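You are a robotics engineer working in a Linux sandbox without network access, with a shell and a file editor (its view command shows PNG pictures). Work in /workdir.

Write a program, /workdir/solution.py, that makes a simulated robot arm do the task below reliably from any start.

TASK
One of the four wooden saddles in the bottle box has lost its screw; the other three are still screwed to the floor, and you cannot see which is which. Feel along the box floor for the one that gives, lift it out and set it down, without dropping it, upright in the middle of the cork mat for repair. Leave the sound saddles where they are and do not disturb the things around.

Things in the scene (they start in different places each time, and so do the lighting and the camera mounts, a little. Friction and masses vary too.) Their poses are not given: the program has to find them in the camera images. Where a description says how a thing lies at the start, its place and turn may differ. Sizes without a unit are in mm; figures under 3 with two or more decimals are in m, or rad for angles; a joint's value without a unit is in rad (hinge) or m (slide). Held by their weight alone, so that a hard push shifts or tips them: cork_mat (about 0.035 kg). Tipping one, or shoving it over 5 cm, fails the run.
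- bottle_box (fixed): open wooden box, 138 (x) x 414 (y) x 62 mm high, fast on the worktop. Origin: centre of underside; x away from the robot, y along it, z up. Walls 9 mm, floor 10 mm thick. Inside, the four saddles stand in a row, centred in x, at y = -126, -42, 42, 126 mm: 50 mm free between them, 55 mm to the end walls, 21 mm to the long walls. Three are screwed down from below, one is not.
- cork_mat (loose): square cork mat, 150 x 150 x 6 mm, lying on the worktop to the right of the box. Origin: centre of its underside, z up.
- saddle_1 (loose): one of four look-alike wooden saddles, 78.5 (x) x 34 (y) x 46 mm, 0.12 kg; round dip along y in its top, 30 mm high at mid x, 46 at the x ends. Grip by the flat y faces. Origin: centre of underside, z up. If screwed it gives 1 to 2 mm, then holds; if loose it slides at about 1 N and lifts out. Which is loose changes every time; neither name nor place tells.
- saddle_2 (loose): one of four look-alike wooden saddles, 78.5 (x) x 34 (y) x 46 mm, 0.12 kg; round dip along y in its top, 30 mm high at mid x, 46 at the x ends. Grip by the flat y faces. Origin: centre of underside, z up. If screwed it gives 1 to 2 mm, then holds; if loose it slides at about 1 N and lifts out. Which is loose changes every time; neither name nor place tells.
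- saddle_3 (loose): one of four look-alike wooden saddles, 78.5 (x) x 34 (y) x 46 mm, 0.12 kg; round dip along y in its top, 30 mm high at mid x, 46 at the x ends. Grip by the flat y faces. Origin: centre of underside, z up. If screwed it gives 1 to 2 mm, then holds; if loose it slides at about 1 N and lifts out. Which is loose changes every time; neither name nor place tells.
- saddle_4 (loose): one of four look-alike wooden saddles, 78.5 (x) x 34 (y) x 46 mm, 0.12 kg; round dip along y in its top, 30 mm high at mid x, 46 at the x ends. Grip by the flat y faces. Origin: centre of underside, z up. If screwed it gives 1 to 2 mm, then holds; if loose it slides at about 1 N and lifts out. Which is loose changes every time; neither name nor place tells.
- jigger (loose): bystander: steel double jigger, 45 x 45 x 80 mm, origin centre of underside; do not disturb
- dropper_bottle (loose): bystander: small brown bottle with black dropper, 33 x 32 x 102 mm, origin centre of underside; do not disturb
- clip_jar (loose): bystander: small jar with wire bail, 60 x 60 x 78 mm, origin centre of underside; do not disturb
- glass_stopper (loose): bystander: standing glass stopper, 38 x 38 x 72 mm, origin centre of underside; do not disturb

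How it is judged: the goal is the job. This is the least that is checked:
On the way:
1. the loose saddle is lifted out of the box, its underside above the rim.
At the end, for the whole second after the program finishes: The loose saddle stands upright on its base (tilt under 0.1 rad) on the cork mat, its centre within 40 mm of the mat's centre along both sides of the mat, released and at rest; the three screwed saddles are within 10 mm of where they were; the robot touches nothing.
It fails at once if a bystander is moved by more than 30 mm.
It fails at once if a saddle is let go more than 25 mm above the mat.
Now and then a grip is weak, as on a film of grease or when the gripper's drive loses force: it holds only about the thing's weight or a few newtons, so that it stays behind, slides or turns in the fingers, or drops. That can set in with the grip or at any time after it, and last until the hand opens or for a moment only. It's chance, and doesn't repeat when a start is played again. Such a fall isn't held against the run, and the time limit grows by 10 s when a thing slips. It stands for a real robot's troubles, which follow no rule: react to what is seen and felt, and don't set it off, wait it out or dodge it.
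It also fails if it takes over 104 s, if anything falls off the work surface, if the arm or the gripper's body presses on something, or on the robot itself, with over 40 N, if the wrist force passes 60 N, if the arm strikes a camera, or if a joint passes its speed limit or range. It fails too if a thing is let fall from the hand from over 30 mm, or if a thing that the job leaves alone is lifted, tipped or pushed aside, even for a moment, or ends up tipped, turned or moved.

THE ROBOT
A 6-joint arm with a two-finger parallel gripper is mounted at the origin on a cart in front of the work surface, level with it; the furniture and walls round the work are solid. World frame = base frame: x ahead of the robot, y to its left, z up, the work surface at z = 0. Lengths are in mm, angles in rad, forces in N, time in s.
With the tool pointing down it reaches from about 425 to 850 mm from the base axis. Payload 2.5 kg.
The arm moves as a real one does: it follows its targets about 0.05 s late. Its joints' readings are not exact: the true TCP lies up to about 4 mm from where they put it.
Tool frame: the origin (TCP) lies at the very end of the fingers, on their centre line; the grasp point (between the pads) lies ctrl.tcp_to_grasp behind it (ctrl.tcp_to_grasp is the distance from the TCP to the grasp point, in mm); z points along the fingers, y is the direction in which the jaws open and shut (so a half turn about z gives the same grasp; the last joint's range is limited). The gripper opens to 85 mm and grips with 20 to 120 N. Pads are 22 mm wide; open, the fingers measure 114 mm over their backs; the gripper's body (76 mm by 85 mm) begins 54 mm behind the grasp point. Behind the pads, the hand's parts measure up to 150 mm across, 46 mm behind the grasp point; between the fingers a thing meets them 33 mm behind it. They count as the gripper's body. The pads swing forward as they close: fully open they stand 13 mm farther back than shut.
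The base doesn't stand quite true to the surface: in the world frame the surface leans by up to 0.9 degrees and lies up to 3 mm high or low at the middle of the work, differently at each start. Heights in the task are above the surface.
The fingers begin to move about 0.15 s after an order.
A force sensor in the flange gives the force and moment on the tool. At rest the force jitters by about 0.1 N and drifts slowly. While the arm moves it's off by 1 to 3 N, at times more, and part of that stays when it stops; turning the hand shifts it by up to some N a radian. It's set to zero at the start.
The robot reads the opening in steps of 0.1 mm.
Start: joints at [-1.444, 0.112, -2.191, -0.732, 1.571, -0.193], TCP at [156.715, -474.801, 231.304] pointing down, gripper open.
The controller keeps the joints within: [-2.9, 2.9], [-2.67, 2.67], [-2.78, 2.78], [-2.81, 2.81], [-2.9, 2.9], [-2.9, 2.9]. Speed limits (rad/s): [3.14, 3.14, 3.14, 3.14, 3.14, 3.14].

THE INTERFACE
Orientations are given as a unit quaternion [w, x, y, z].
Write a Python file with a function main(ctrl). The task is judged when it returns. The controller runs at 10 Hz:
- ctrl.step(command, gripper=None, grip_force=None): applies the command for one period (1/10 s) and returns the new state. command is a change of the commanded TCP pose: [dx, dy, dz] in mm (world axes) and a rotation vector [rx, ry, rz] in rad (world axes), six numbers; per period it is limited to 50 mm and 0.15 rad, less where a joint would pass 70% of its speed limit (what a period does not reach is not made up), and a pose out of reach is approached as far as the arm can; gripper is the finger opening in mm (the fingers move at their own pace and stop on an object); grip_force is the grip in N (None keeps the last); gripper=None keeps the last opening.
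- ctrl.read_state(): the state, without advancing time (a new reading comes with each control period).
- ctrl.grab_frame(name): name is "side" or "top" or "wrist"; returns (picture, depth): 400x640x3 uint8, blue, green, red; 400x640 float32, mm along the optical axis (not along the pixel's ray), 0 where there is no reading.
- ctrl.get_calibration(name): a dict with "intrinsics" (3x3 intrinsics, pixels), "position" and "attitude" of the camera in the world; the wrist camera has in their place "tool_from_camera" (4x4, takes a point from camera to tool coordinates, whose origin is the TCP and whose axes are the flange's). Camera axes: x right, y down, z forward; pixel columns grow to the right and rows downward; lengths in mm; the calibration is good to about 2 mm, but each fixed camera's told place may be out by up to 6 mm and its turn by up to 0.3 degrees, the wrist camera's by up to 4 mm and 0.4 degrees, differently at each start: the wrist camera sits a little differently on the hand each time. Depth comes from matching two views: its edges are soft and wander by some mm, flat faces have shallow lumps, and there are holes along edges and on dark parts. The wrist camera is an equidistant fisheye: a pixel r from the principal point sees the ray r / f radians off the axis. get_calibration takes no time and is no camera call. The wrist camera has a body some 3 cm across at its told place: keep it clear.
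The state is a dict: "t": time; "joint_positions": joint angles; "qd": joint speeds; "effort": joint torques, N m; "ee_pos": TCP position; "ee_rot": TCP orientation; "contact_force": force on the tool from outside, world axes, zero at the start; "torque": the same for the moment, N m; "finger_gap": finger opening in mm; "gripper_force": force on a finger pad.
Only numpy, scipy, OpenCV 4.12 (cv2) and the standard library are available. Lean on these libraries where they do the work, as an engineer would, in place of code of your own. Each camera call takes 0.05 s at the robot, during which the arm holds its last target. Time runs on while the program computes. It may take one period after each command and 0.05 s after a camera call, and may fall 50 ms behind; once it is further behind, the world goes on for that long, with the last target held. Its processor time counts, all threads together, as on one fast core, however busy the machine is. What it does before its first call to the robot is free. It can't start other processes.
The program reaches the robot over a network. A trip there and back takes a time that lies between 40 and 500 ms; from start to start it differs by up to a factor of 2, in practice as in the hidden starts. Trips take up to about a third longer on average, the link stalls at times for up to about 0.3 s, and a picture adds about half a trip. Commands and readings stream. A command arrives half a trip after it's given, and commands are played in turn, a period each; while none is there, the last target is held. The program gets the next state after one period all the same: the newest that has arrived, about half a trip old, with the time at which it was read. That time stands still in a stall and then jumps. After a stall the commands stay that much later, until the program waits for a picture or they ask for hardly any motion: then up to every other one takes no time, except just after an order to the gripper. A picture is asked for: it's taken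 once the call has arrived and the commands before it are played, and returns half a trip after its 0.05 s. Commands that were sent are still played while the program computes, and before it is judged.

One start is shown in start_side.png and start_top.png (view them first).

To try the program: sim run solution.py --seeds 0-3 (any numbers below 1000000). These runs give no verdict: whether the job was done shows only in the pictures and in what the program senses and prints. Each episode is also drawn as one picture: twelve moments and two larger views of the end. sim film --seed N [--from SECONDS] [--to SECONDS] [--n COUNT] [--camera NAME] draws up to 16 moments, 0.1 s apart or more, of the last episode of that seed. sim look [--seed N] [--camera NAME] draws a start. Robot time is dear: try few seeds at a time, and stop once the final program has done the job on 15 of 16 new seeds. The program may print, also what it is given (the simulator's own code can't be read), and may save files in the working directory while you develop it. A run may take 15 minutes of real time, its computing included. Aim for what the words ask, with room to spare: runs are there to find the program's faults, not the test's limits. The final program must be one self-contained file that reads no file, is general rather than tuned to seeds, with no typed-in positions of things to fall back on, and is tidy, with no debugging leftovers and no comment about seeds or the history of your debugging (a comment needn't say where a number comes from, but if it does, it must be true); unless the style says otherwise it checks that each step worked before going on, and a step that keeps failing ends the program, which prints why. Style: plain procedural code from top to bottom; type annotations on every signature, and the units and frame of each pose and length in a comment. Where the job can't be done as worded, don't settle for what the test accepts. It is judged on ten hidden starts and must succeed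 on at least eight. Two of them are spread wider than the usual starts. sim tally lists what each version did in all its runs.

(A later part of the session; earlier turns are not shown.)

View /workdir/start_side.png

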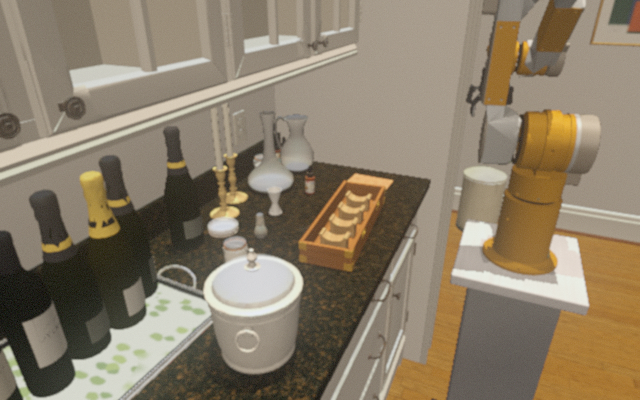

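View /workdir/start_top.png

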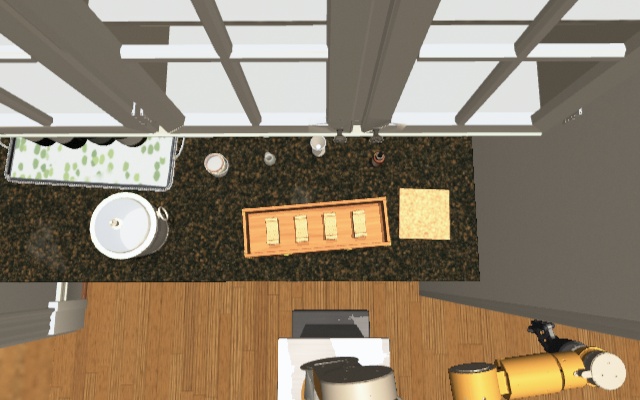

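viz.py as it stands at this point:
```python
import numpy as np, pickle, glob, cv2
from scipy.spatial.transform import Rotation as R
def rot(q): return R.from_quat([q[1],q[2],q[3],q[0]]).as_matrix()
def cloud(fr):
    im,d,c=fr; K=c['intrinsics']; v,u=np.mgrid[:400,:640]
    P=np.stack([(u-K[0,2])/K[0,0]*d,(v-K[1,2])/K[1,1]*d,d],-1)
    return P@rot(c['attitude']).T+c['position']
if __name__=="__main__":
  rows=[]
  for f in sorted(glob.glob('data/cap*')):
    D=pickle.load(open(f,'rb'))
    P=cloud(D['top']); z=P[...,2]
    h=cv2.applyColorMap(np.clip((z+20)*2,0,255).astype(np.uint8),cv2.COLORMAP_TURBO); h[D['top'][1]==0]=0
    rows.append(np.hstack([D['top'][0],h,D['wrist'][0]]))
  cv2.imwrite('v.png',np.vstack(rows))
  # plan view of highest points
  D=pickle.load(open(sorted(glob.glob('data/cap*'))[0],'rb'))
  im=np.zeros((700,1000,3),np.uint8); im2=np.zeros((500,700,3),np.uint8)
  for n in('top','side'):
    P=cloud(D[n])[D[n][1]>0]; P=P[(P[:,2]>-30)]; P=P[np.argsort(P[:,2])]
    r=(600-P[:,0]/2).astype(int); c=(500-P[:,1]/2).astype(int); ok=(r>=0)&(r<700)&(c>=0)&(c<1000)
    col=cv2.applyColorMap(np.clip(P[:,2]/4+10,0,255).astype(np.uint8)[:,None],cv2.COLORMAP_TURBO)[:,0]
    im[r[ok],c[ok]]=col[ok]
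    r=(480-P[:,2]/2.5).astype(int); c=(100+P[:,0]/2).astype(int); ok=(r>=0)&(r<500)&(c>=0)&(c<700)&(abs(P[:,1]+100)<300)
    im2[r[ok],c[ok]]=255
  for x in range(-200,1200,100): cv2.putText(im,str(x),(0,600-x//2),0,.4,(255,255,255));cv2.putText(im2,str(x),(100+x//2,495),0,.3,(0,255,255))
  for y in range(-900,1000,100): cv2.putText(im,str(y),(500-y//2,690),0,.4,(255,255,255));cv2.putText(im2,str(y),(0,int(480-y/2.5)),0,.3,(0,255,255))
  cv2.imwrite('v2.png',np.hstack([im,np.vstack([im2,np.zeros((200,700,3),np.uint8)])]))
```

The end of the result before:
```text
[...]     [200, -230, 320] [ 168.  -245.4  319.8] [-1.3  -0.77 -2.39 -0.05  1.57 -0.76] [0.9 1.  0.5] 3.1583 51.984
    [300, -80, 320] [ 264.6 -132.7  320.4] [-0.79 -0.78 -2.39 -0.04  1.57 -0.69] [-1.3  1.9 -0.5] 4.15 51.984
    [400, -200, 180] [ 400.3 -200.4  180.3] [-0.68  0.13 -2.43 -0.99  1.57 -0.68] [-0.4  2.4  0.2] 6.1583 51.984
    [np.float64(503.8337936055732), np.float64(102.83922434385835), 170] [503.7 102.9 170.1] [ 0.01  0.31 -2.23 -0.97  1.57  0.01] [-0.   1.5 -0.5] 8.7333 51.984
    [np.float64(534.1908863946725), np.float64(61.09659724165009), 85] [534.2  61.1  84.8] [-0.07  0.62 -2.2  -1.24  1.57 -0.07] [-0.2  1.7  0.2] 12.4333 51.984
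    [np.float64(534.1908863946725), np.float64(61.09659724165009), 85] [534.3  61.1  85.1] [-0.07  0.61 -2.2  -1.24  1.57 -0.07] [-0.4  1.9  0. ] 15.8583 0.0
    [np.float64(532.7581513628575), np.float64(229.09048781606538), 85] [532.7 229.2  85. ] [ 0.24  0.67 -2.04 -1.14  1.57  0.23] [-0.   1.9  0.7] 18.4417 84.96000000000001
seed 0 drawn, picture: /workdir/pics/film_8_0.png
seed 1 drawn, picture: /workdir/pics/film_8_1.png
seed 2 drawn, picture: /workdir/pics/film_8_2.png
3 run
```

```bash
cd /workdir; cat >> viz.py <<'E'
def wcloud(fr,s):
    im,d,c=fr; K=c['intrinsics']; v,u=np.mgrid[:400,:640]
    a=(u-K[0,2])/K[0,0]; b=(v-K[1,2])/K[1,1]; th=np.hypot(a,b); k=np.tan(np.minimum(th,1.5))/np.maximum(th,1e-9)
    P=np.stack([a*k*d,b*k*d,d],-1); T=c['tool_from_camera']; Pt=P@T[:3,:3].T+T[:3,3]
    return Pt@rot(s['ee_rot']).T+s['ee_pos'],Pt
E
sed -i 's/^if __name__=="__main__":/if 0:/' viz.py
cat > v3.py <<'E'
from viz import *
log,fr,top=pickle.load(open('data/look_190.pkl','rb'))
rows=[]
for f in fr:
    P,Pt=wcloud(f['wrist'],f['s']); z=P[...,2]
    h=cv2.applyColorMap(np.clip((z+10)*2.5,0,255).astype(np.uint8),cv2.COLORMAP_TURBO); h[f['wrist'][1]==0]=0
    rows.append(np.hstack([f['wrist'][0],h]))
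rows.append(np.hstack([fr[2]['side'][0],fr[2]['top'][0]]))
cv2.imwrite('v.png',np.hstack([np.vstack(rows[:3]),np.vstack(rows[3:])]))
E
python3 v3.py
```

View /workdir/v.png

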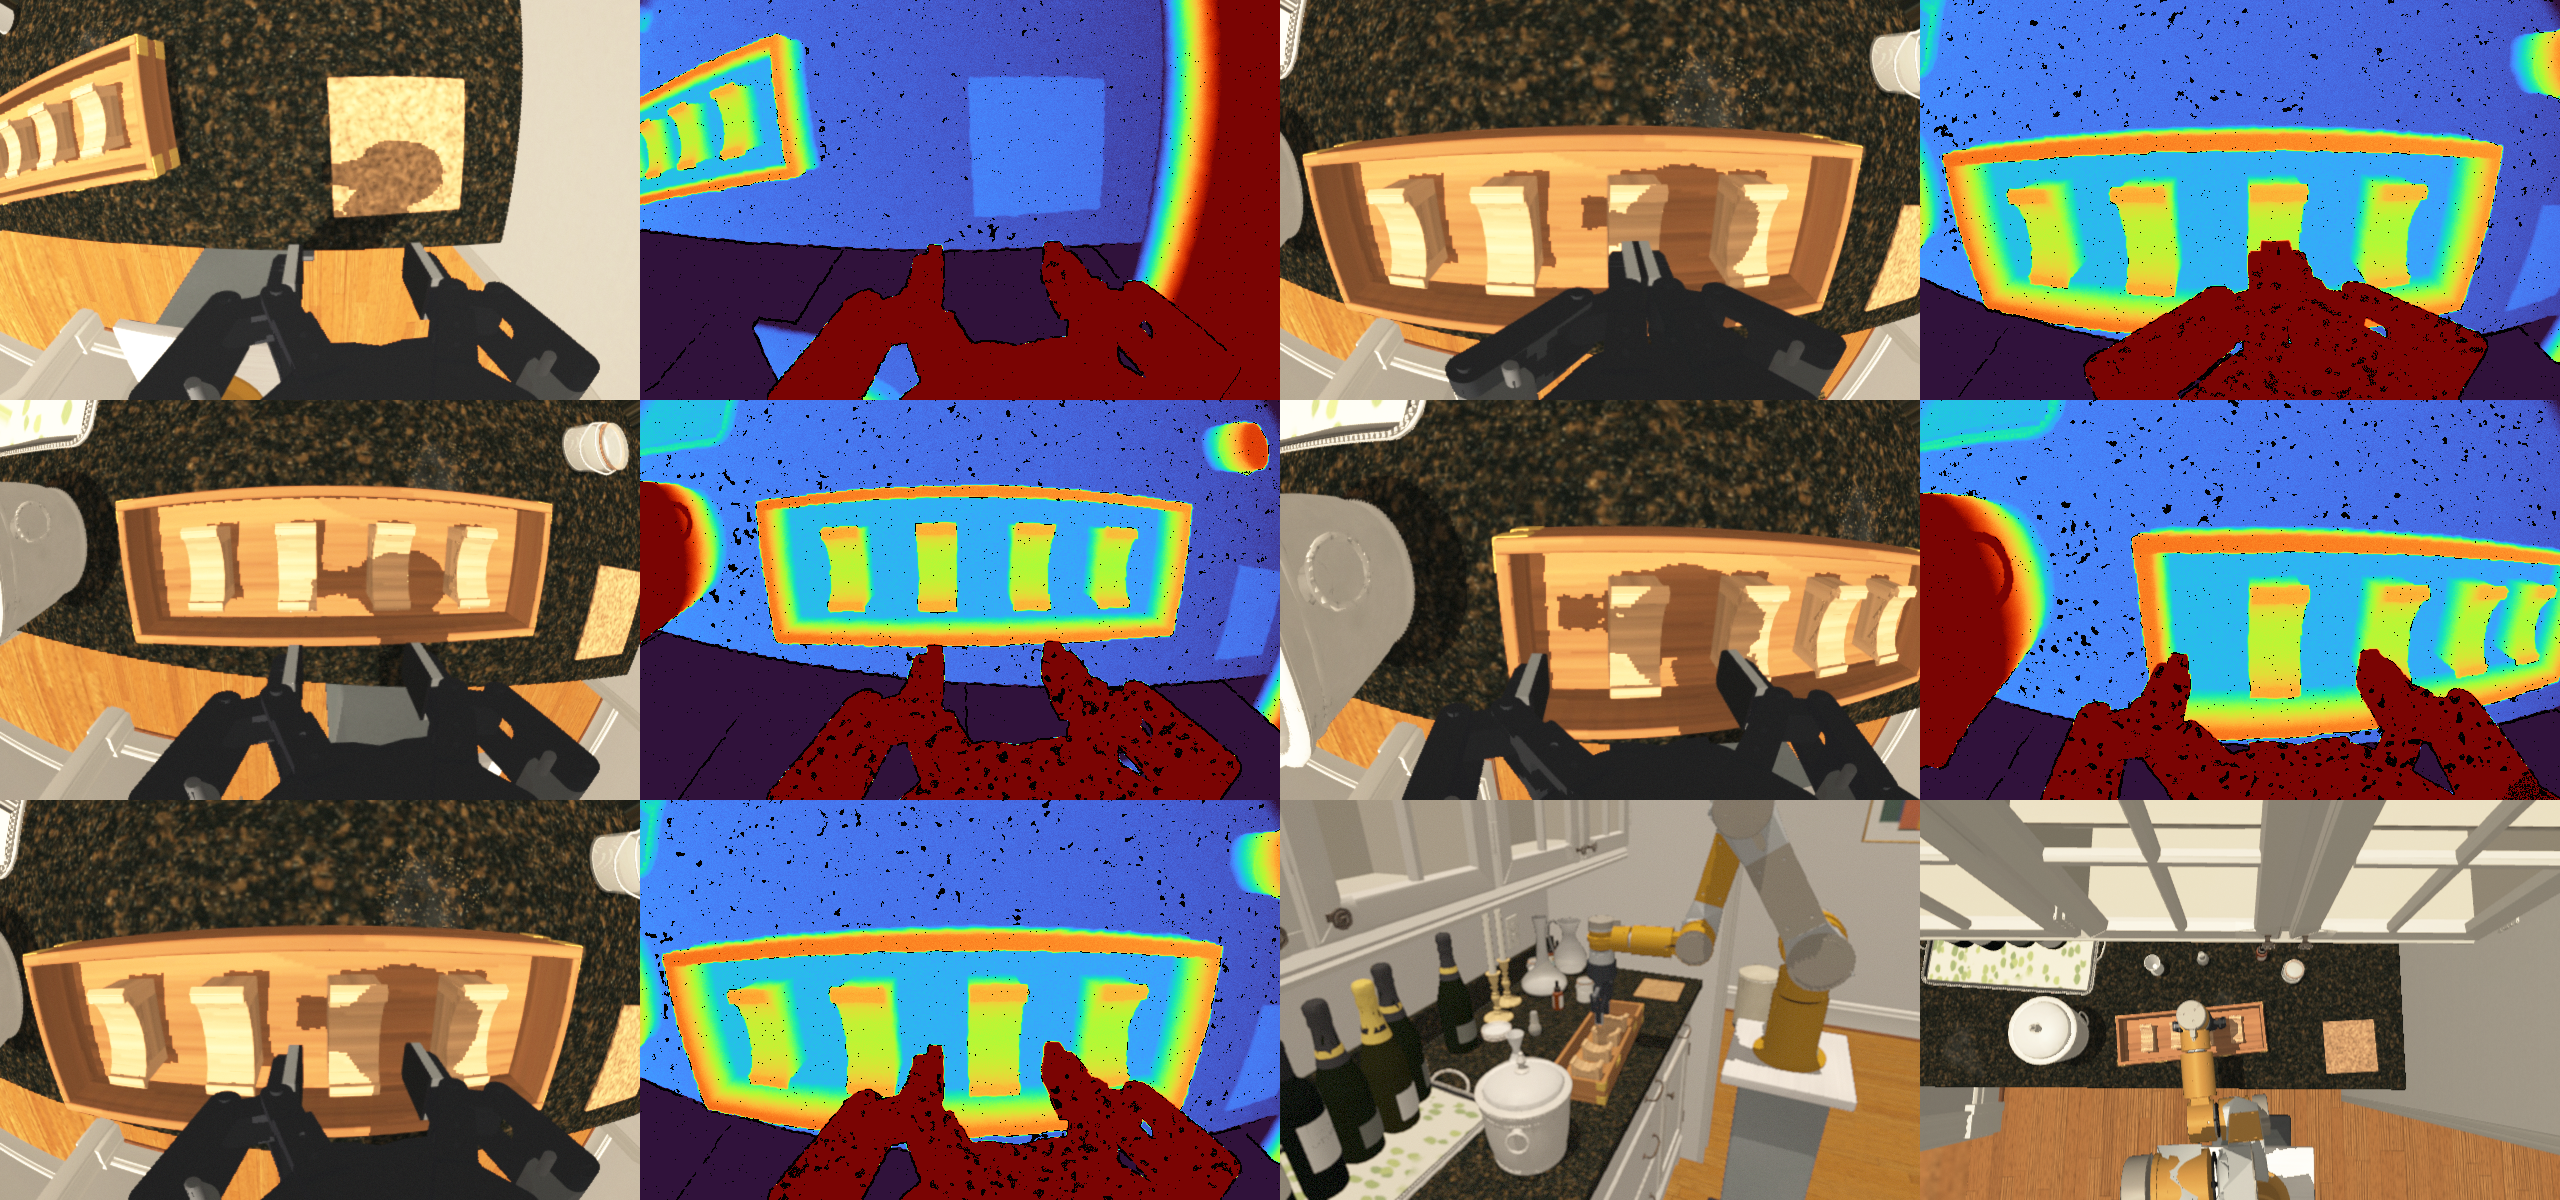

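```bash
cd /workdir; cat > v4.py <<'E'
from viz import *
def plot(xy,lim,sc=4,col=None):
    W=int((lim[1]-lim[0])*sc);H=int((lim[3]-lim[2])*sc); im=np.zeros((H,W,3),np.uint8)
    for g in range(-300,300,10):
        c=(0,0,160) if g==0 else (50,50,50)
        cv2.line(im,(int((g-lim[0])*sc),0),(int((g-lim[0])*sc),H),c); cv2.line(im,(0,int((lim[3]-g)*sc)),(W,int((lim[3]-g)*sc)),c)
    c=((xy[:,0]-lim[0])*sc).astype(int); r=((lim[3]-xy[:,1])*sc).astype(int); ok=(c>=0)&(c<W)&(r>=0)&(r<H)
    im[r[ok],c[ok]]=255; return im
if __name__=="__main__":
  rows=[]
  for fn in sorted(glob.glob('data/look*')):
    log,fr,top=pickle.load(open(fn,'rb')); row=[]
    for i in (1,3,4):
        f=fr[i]; P,Pt=wcloud(f['wrist'],f['s']); Q=Pt[(f['wrist'][1]>0)&(Pt[...,2]<12)]
        row.append(plot(Q[:,[1,2]]*[1,-1],(-80,80,-15,85)))
    f=fr[1]; P,Pt=wcloud(f['wrist'],f['s']); Q=Pt[(f['wrist'][1]>0)&(Pt[...,2]<12)]
    row.append(plot(Q[:,[0,2]]*[1,-1],(-40,50,-15,85)))
    rows.append(np.hstack(row))
  cv2.imwrite('v.png',np.vstack(rows))
  log,fr,top=pickle.load(open('data/look_36.pkl','rb')); rows=[]
  for f in fr[1:3]:
    P,Pt=wcloud(f['wrist'],f['s']); Q=P[(f['wrist'][1]>0)&(Pt[...,2]>12)]-[493.4,36.7,0]
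    a=plot(Q[abs(Q[:,1]+42)<12][:,[0,2]],(-90,90,-10,80)); b=plot(Q[abs(Q[:,0])<8][:,[1,2]],(-230,230,-10,80))
    rows.append(np.hstack([a,b]))
    rows.append(np.hstack([a*0,plot(Q[(Q[:,2]>20)&(Q[:,2]<60)][:,[1,0]],(-230,230,-45,45))]))
  cv2.imwrite('v2.png',np.vstack(rows))
E
python3 v4.py
```

View /workdir/v.png

View /workdir/v2.png

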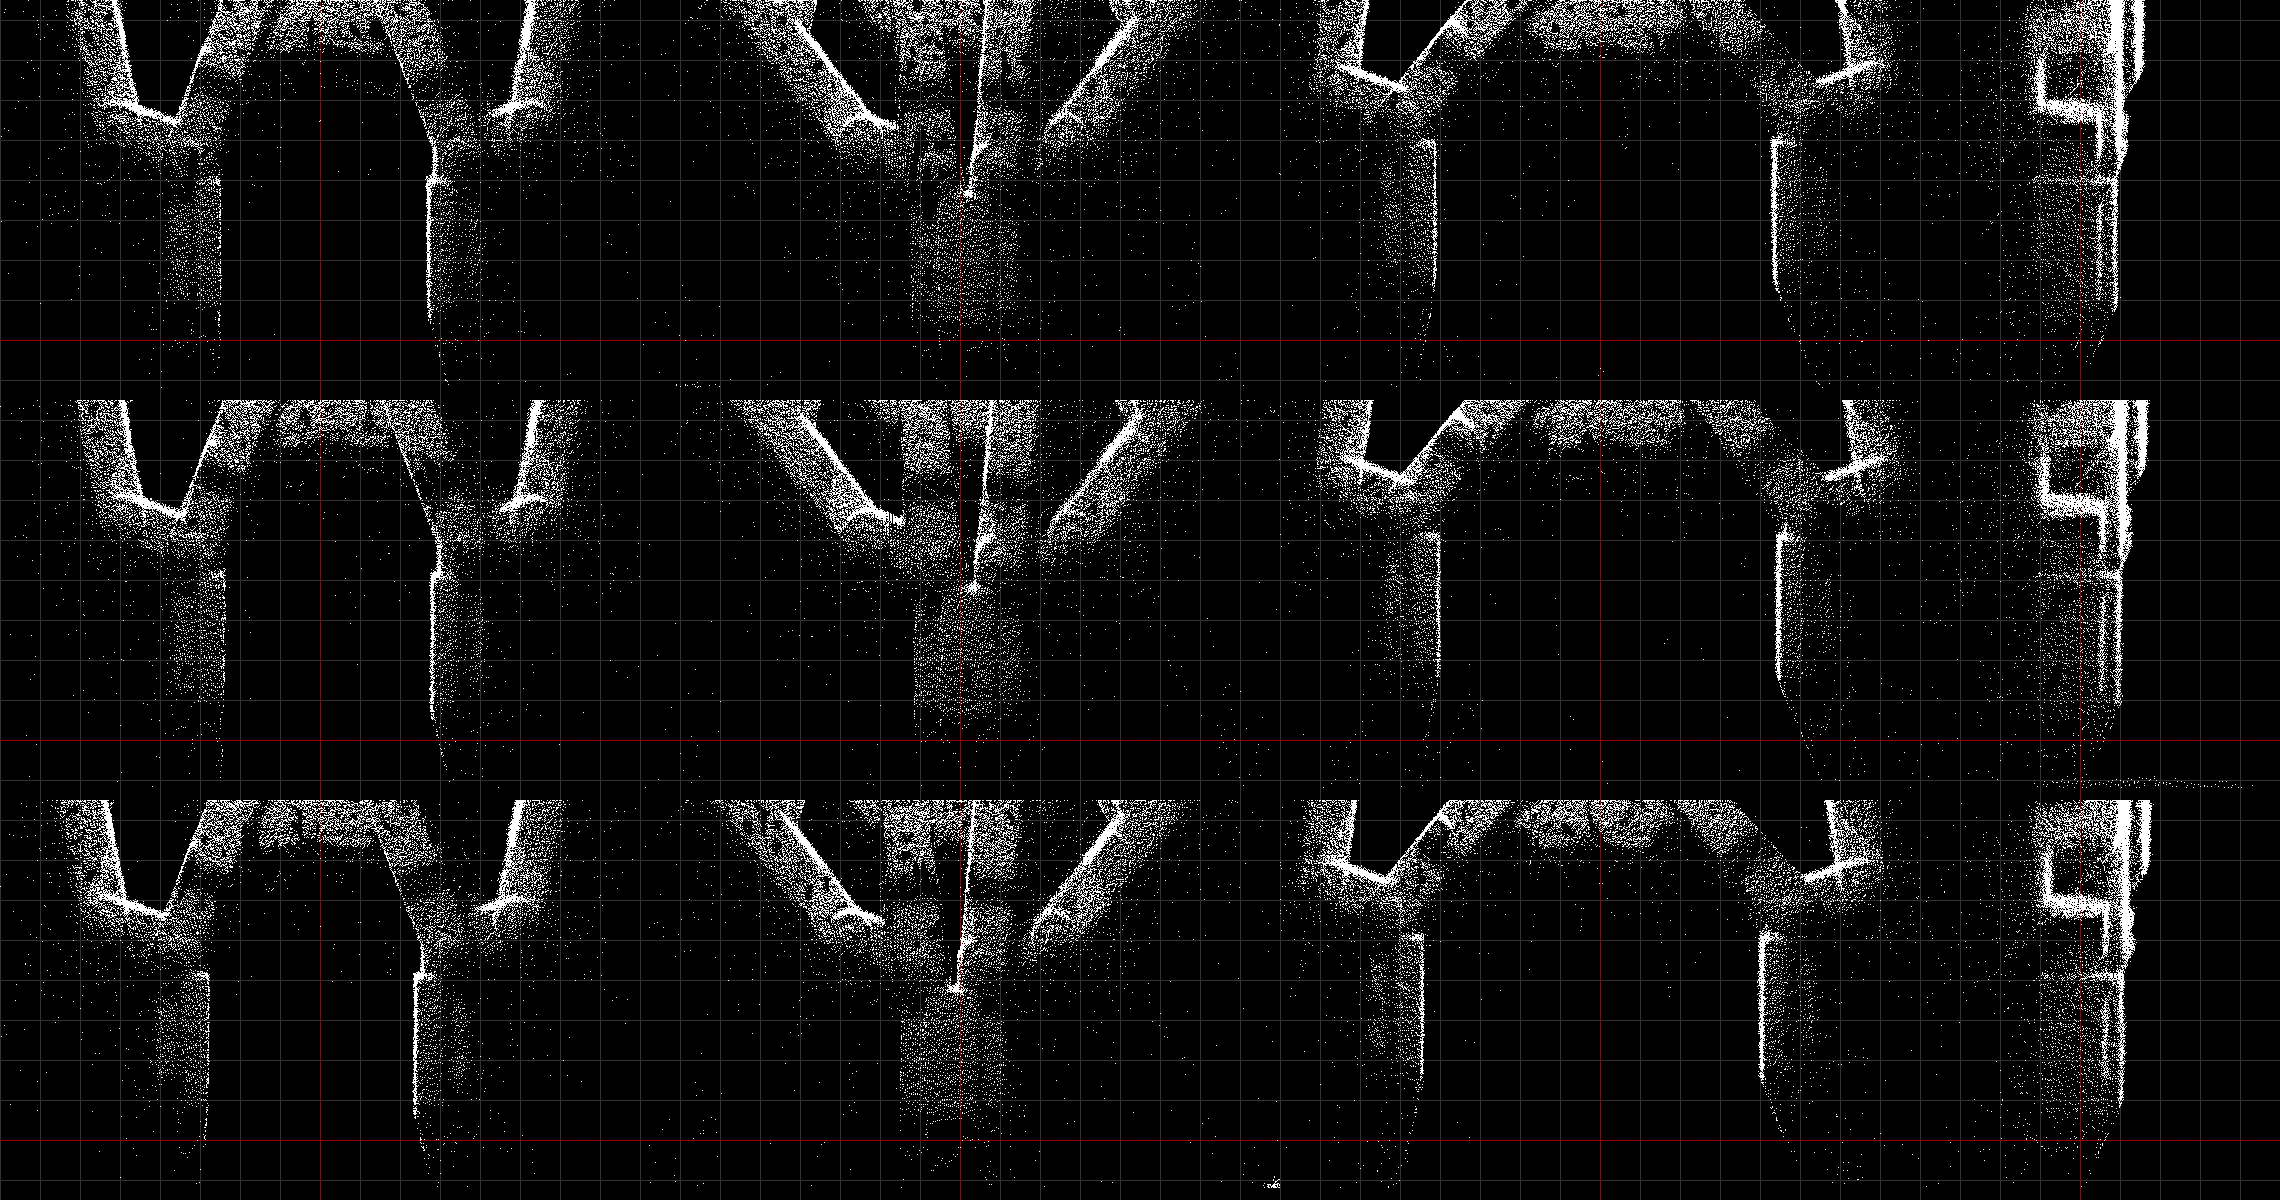

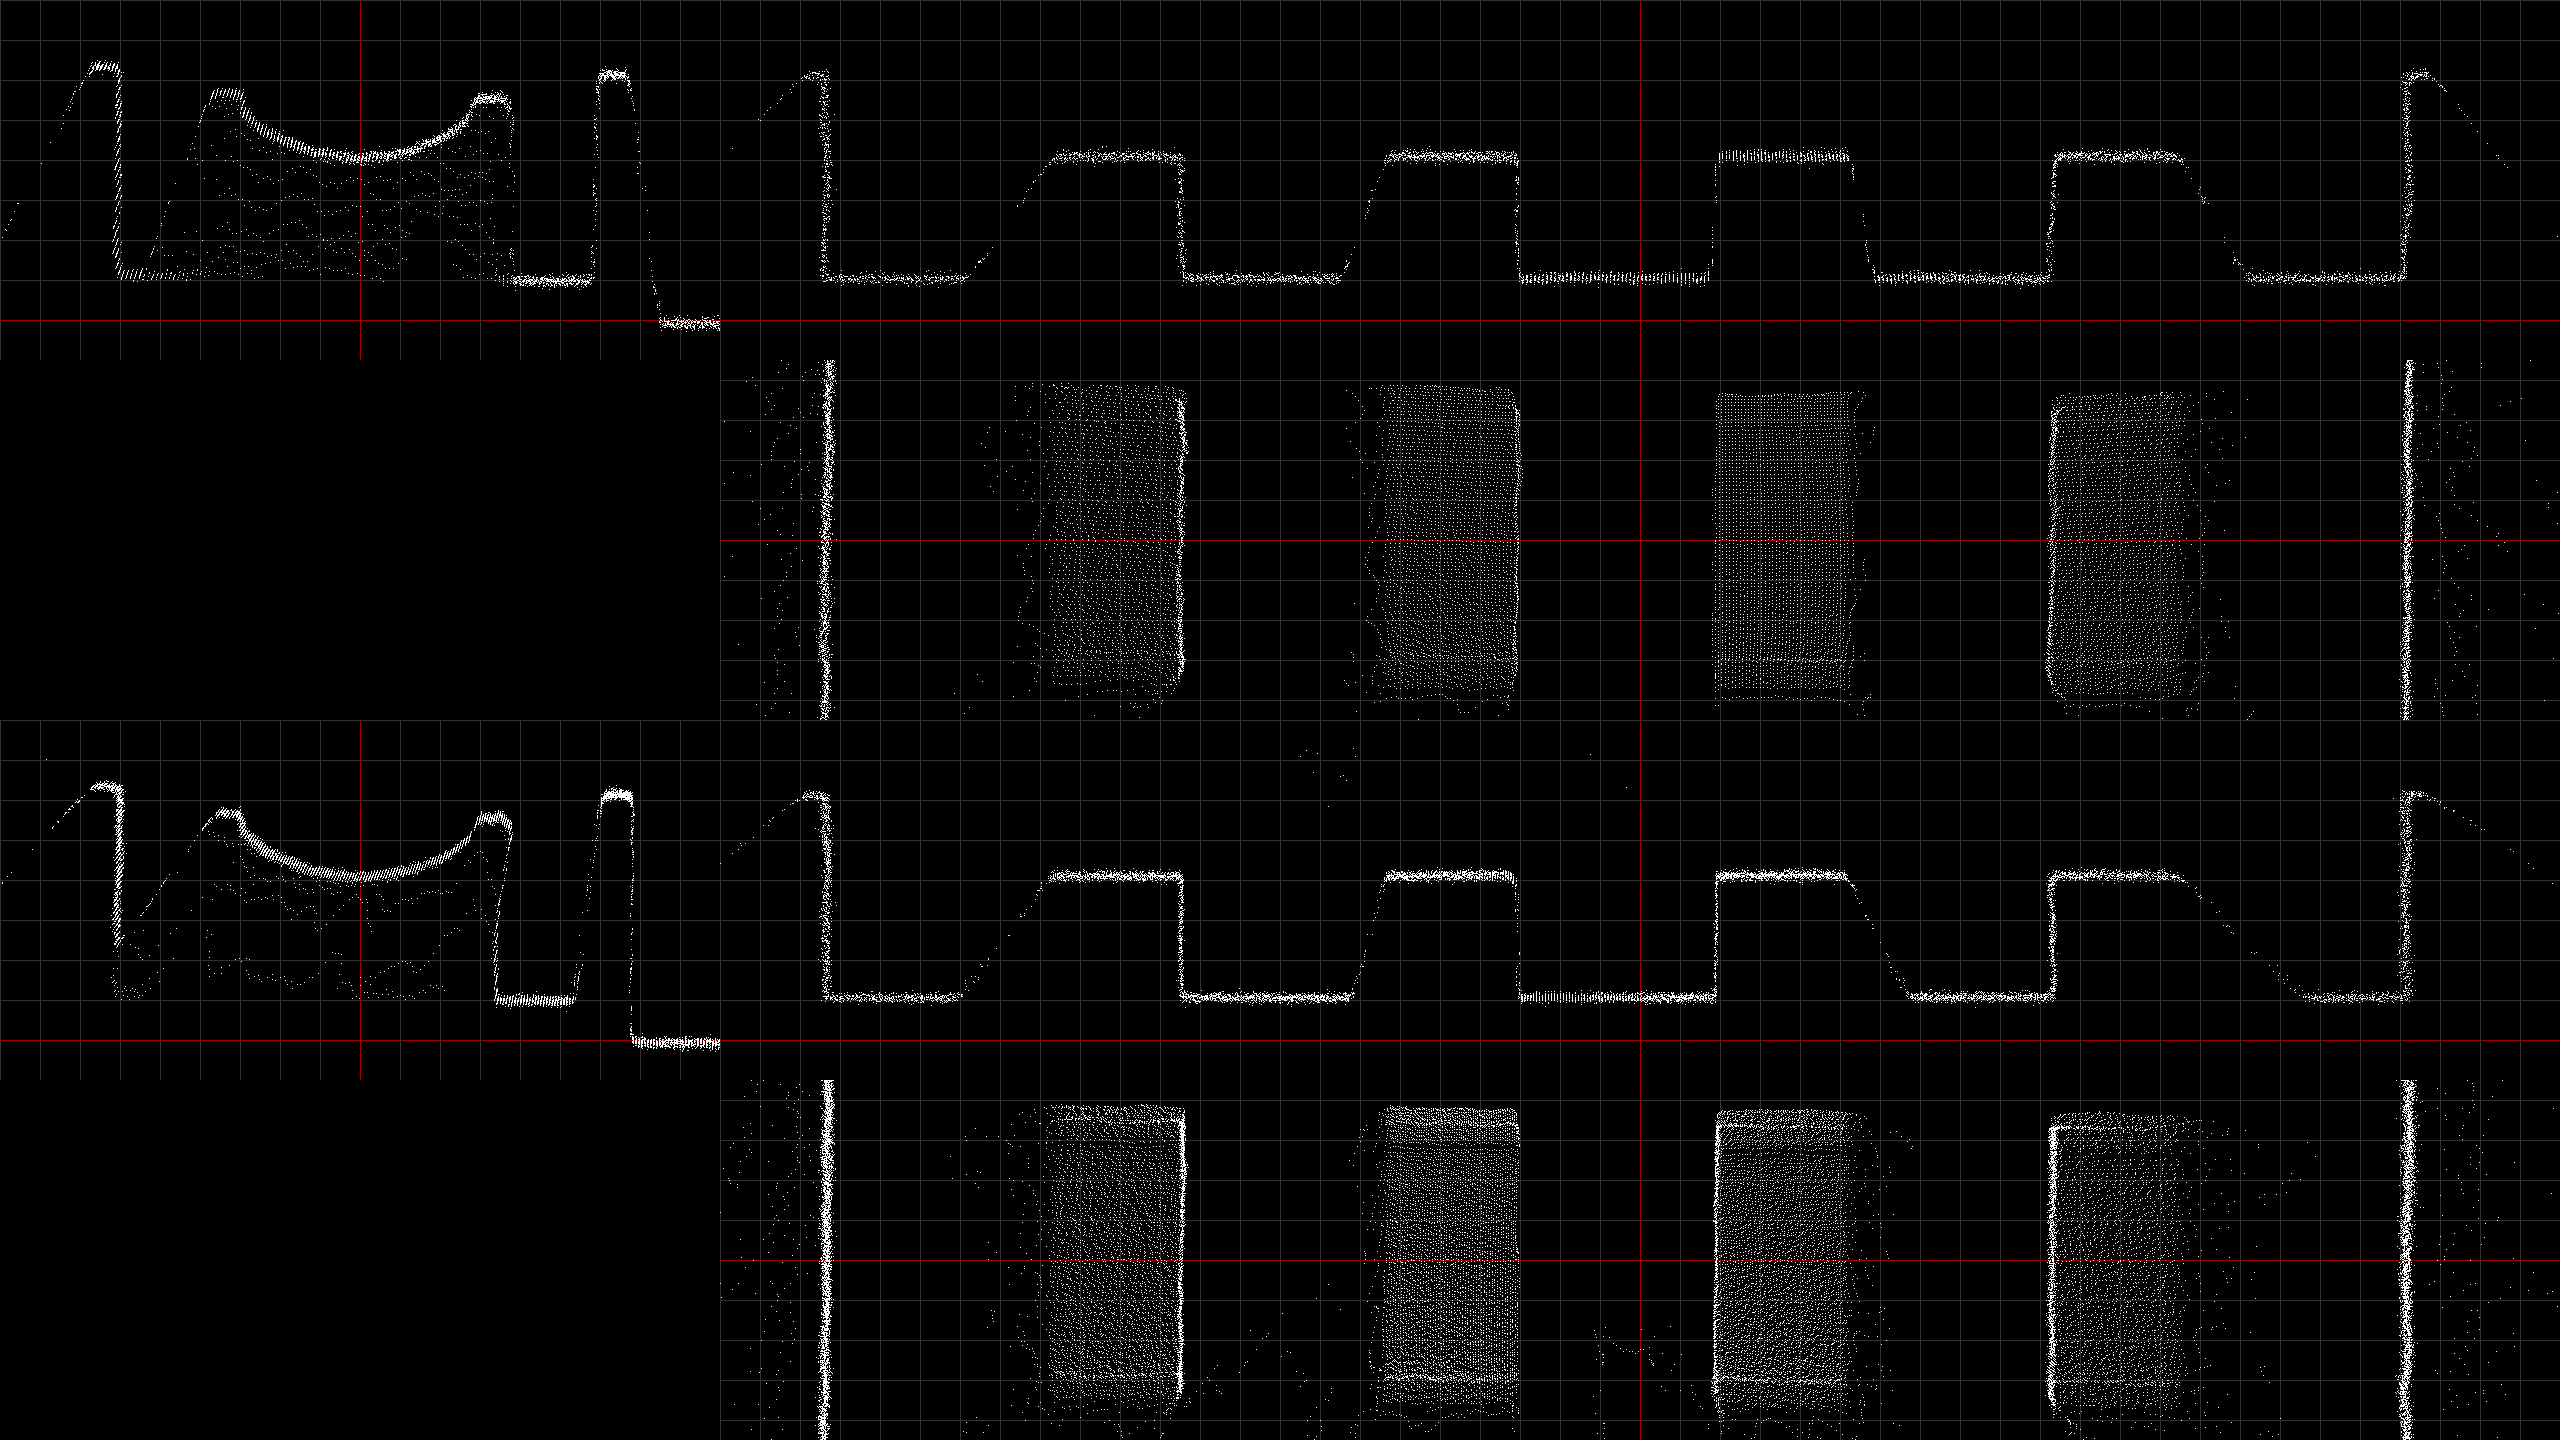

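```bash
cd /workdir; cat > solution.py <<'E'
"""Find the loose saddle in the bottle box by touch and stand it in the middle of the cork mat.

Lengths are in mm, angles in rad, forces in N and times in s. A pose is a 4x4 matrix that takes
points from the thing's own frame to the world frame, unless its comment names another frame.
`arm` is a dict: "ctrl" (the controller), "target" (the commanded TCP pose, world) and
"camera_shift" (correction to the wrist camera's told place, mm, tool frame).
"""
from typing import Any, Callable, Optional

import cv2
import numpy as np
from scipy.optimize import least_squares
from scipy.spatial.transform import Rotation

Array = np.ndarray
Arm = dict[str, Any]
State = dict[str, Any]

# Things: mm, each in its own frame (origin at the centre of the underside, z up).
BOX_SIZE = np.array([138.0, 414.0, 62.0])
BOX_WALL = 9.0
BOX_FLOOR = 10.0
SADDLE_ROW = (-126.0, -42.0, 42.0, 126.0)  # y of the saddles, box frame
SADDLE_SIZE = np.array([78.5, 34.0, 46.0])
SADDLE_WAIST = 30.0  # height at mid x
DIP_RADIUS = 44.0
DIP_HALF_WIDTH = 29.5
FOOT_LENGTH = 69.0  # the horns overhang the foot
HORN_THICKNESS = 8.0
MAT_SIZE = np.array([150.0, 150.0, 6.0])

PLAN_CELL = 3.0  # mm per pixel of a plan view
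PLAN_LOW = np.array([200.0, -700.0])  # mm, world xy: corners of the area that is searched
PLAN_HIGH = np.array([900.0, 700.0])


# ---------------------------------------------------------------- geometry

def make_pose(position: Any, rotvec: Any = (0.0, 0.0, 0.0)) -> Array:
    """Pose from a position (mm) and a rotation vector (rad), both in the parent frame."""
    pose = np.eye(4)
    pose[:3, :3] = Rotation.from_rotvec(rotvec).as_matrix()
    pose[:3, 3] = position
    return pose


def quat_pose(position: Array, quat: Array) -> Array:
    """Pose from a position (mm) and a quaternion [w, x, y, z], both in the parent frame."""
    return make_pose(position, Rotation.from_quat(np.roll(quat, -1)).as_rotvec())


def from_frame(pose: Array, points: Array) -> Array:
    """Points (mm) given in the pose's own frame, expressed in its parent frame."""
    return points @ pose[:3, :3].T + pose[:3, 3]


def into_frame(pose: Array, points: Array) -> Array:
    """Points (mm) given in the pose's parent frame, expressed in its own frame."""
    return (points - pose[:3, 3]) @ pose[:3, :3]


def block_distance(points: Array, size: Any, bottom: float = 0.0) -> Array:
    """Signed distance (mm) to a block centred on the z axis with its underside at z = bottom."""
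    half = np.asarray(size) / 2
    beyond = np.abs(points - [0.0, 0.0, bottom + half[2]]) - half
    return np.linalg.norm(np.maximum(beyond, 0.0), axis=1) + np.minimum(beyond.max(axis=1), 0.0)


def box_distance(points: Array) -> Array:
    """Signed distance (mm) from points (box frame) to the empty box."""
    hollow = BOX_SIZE + [-2 * BOX_WALL, -2 * BOX_WALL, 100.0]
    return np.maximum(block_distance(points, BOX_SIZE), -block_distance(points, hollow, BOX_FLOOR))


def saddle_distance(points: Array) -> Array:
    """Signed distance (mm) from points (saddle frame) to the saddle."""
    length, width, height = SADDLE_SIZE
    foot = block_distance(points, (FOOT_LENGTH, width, height))
    horns = block_distance(points, (length, width, HORN_THICKNESS), height - HORN_THICKNESS)
    arc = np.hypot(points[:, 0], np.minimum(points[:, 2] - SADDLE_WAIST - DIP_RADIUS, 0.0))
    dip = np.maximum(arc - DIP_RADIUS, np.abs(points[:, 0]) - DIP_HALF_WIDTH)
    return np.maximum(np.minimum(foot, horns), -dip)


# ---------------------------------------------------------------- vision

def camera_points(depth: Array, intrinsics: Array, fisheye: bool) -> Array:
    """Nx3 points (mm, camera frame) of a depth picture, without the smear along depth edges."""
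    rows, cols = np.indices(depth.shape, dtype=np.float32)
    x = (cols - np.float32(intrinsics[0, 2])) / np.float32(intrinsics[0, 0])
    y = (rows - np.float32(intrinsics[1, 2])) / np.float32(intrinsics[1, 1])
    if fisheye:
        angle = np.maximum(np.hypot(x, y), 1e-6)
        stretch = np.tan(angle) / angle
        x, y = x * stretch, y * stretch
    kernel = np.ones((3, 3), np.uint8)
    nearest = cv2.erode(np.where(depth > 0, depth, np.float32(1e6)), kernel)
    good = (depth > 0) & (cv2.dilate(depth, kernel) - nearest < 0.04 * depth)
    return np.stack([x * depth, y * depth, depth], axis=-1)[good].astype(float)


def thin(points: Array, count: int) -> Array:
    """At most about `count` of the points, evenly picked."""
    return points[::max(1, len(points) // count)]


def find_worktop(points: Array) -> Array:
    """Pose (world) whose xy plane is the worktop, from points (mm, world)."""
    near = thin(points[(np.abs(points[:, 2]) < 25.0) & (points[:, 0] > PLAN_LOW[0])], 4000)
    if len(near) < 500:
        raise RuntimeError("the worktop is not in view")
    design = np.column_stack([near[:, :2], np.ones(len(near))])
    plane = np.array([0.0, 0.0, np.median(near[:, 2])])
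    for band in (10.0, 6.0, 4.0, 3.0, 2.5, 2.0, 2.0):  # mm above the plane; raised things drop out
        height = near[:, 2] - design @ plane
        level = (height < band) & (height > -3 * band)
        plane = np.linalg.lstsq(design[level], near[level, 2], rcond=None)[0]
    return make_pose((0.0, 0.0, plane[2]), (plane[1], -plane[0], 0.0))


def plan_view(points: Array, values: Array) -> Array:
    """Mean of the points' values per cell seen from above; rows run along x, columns along y."""
    shape = np.ceil((PLAN_HIGH - PLAN_LOW) / PLAN_CELL).astype(int)
    cells = np.floor((points[:, :2] - PLAN_LOW) / PLAN_CELL).astype(int)
    inside = np.all((cells >= 0) & (cells < shape), axis=1)
    index = np.ravel_multi_index(cells[inside].T, shape)
    total, count = (
        cv2.GaussianBlur(np.bincount(index, w, shape.prod()).reshape(shape), (0, 0), 0.8)
        for w in (values[inside], np.ones(len(index))))
    return (total / np.maximum(count, 1e-3)).astype(np.float32)


def match_plan(plan: Array, relief: Callable[[Array, Array], Array], size: Array, yaws: Array,
               name: str) -> Array:
    """Pose (worktop frame) at which a thing's relief (value at x, y in mm, own frame) fits best."""
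    best_score, best_pose = 0.0, np.eye(4)
    for yaw in yaws:
        cos, sin = np.cos(yaw), np.sin(yaw)
        extent = np.abs([[cos, sin], [sin, cos]]) @ size[:2] / 2 + 15.0
        half = np.ceil(extent / PLAN_CELL).astype(int)
        x, y = np.mgrid[-half[0]:half[0] + 1, -half[1]:half[1] + 1] * PLAN_CELL
        template = relief(cos * x + sin * y, cos * y - sin * x).astype(np.float32)
        template = cv2.GaussianBlur(template, (0, 0), 1.0)
        template -= template.mean()
        scores = cv2.matchTemplate(plan, template, cv2.TM_CCORR) / np.sum(template ** 2)
        _, score, _, (col, row) = cv2.minMaxLoc(scores)
        if score > best_score:
            centre = PLAN_LOW + (half + (row, col) + 0.5) * PLAN_CELL
            best_score, best_pose = score, make_pose((*centre, 0.0), (0.0, 0.0, yaw))
    print(name, best_score) #DBG
    if best_score < 0.5:
        raise RuntimeError(f"the {name} was not found (match {best_score:.2f})")
    return best_pose


def box_relief(x: Array, y: Array) -> Array:
    """1 on the rim and the saddles of the box, 0 elsewhere (x, y in mm, box frame)."""
    edge = np.maximum(np.abs(x) - BOX_SIZE[0] / 2, np.abs(y) - BOX_SIZE[1] / 2)
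    across = np.abs(y[..., None] - SADDLE_ROW).min(axis=-1)
    saddles = (np.abs(x) < SADDLE_SIZE[0] / 2) & (across < SADDLE_SIZE[1] / 2)
    return ((edge < 0) & (edge > -BOX_WALL)) | saddles


def mat_relief(x: Array, y: Array) -> Array:
    """1 on the mat, 0 elsewhere (x, y in mm, mat frame)."""
    return np.maximum(np.abs(x), np.abs(y)) < MAT_SIZE[0] / 2


def find_box(points: Array) -> Array:
    """Pose (world) of the box, good to a few mm, from points (mm, world)."""
    worktop = find_worktop(points)
    local = into_frame(worktop, points)
    local = local[(local[:, 2] > -10.0) & (local[:, 2] < BOX_SIZE[2] + 15.0)]
    plan = plan_view(local, local[:, 2] > BOX_FLOOR + SADDLE_WAIST / 2)
    return worktop @ match_plan(plan, box_relief, BOX_SIZE, np.arange(-0.8, 0.8, 0.03), "box")


def find_mat(points: Array) -> Array:
    """Pose (world) of the mat, from points (mm, world)."""
    worktop = find_worktop(points)
    local = into_frame(worktop, points)
    local = local[(local[:, 2] > -10.0) & (local[:, 2] < 100.0)]
    plan = plan_view(local, np.abs(local[:, 2] - MAT_SIZE[2] - 1.0) < 4.0)
    return worktop @ match_plan(plan, mat_relief, MAT_SIZE, np.arange(-0.8, 0.8, 0.05), "mat")


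def fit_shape(points: Array, distance: Callable[[Array], Array], guess: Array,
              reach: float) -> tuple[Array, int]:
    """Refine a pose on the points (mm, its parent frame) within `reach` mm of the guessed shape.

    Returns the pose and the number of points that lie on the shape.
    """
    local = into_frame(guess, points)
    local = local[np.abs(distance(local)) < reach]
    if len(local) < 50:
        return guess, 0
    sample = thin(local, 1500)
    fit = least_squares(lambda p: distance(into_frame(make_pose(p[:3], p[3:]), sample)),
                        np.zeros(6), loss="cauchy", x_scale=[1, 1, 1, 0.02, 0.02, 0.02],
                        max_nfev=25, xtol=1e-3, ftol=1e-3)
    shift = make_pose(fit.x[:3], fit.x[3:])
    return guess @ shift, int(np.sum(np.abs(distance(into_frame(shift, local))) < 1.5))
E
cat > t1.py <<'E'
from solution import *
import pickle,glob,time
np.set_printoptions(precision=3,suppress=True,linewidth=160)
def sh(T): return np.r_[T[:3,3].round(1),Rotation.from_matrix(T[:3,:3]).as_rotvec()]
def wp(f):
    im,d,c=f['wrist']; t=from_frame(c['tool_from_camera'],camera_points(d,c['intrinsics'],True))
    return from_frame(quat_pose(f['s']['ee_pos'],f['s']['ee_rot']),t[t[:,2]>5]),t
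if __name__=="__main__":
 for fn in sorted(glob.glob('data/look*')):
    log,fr,(im,d,c)=pickle.load(open(fn,'rb')); t0=time.process_time()
    P=from_frame(quat_pose(c['position'],c['attitude']),camera_points(d,c['intrinsics'],False))
    print(sh(find_box(P)),sh(find_mat(P)),time.process_time()-t0)
    print('wmat',sh(find_mat(wp(fr[0])[0])))
    for f in fr[1:3]:
        t0=time.process_time();P,t=wp(f); b=find_box(P); print(sh(b)); b,n=fit_shape(P,box_distance,b,6); print('box',sh(b),n,time.process_time()-t0)
        Q=P[box_distance(into_frame(b,P))>3]
        for y in SADDLE_ROW:
            s,n=fit_shape(Q,saddle_distance,b@make_pose((0,y,10)),10); print('  ',sh(np.linalg.inv(b)@s),n)
        print(time.process_time()-t0)
        pad=t[(t[:,2]>-35)&(t[:,2]<-12)&(abs(t[:,0])<20)&(abs(t[:,1])<45)]
        for sg in(1,-1):
            q=pad[pad[:,1]*sg>0]; print(len(q),np.percentile(q[:,1]*sg,[2,10,20,30]),np.percentile(q[:,0],[70,80,90]))
    im,d,c=fr[2]['top'];P=from_frame(quat_pose(c['position'],c['attitude']),camera_points(d,c['intrinsics'],False))
    e=fr[2]['s']['ee_pos'];Q=P[(np.linalg.norm(P[:,:2]-e[:2],axis=1)<80)&(P[:,2]>250)&(P[:,2]<420)]-e; print('housing',np.percentile(Q,[1,50,99],axis=0))
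E
python3 t1.py
```

```text
box 1.027931571006775
mat 0.35467439889907837
Traceback (most recent call last):
  File "/workdir/t1.py", line 12, in <module>
    print(sh(find_box(P)),sh(find_mat(P)),time.process_time()-t0)
                             ~~~~~~~~^^^
  File "/workdir/solution.py", line 184, in find_mat
    return worktop @ match_plan(plan, mat_relief, MAT_SIZE, np.arange(-0.8, 0.8, 0.05), "mat")
                     ~~~~~~~~~~^^^^^^^^^^^^^^^^^^^^^^^^^^^^^^^^^^^^^^^^^^^^^^^^^^^^^^^^^^^^^^^
  File "/workdir/solution.py", line 152, in match_plan
    raise RuntimeError(f"the {name} was not found (match {best_score:.2f})")
RuntimeError: the mat was not found (match 0.35)
```

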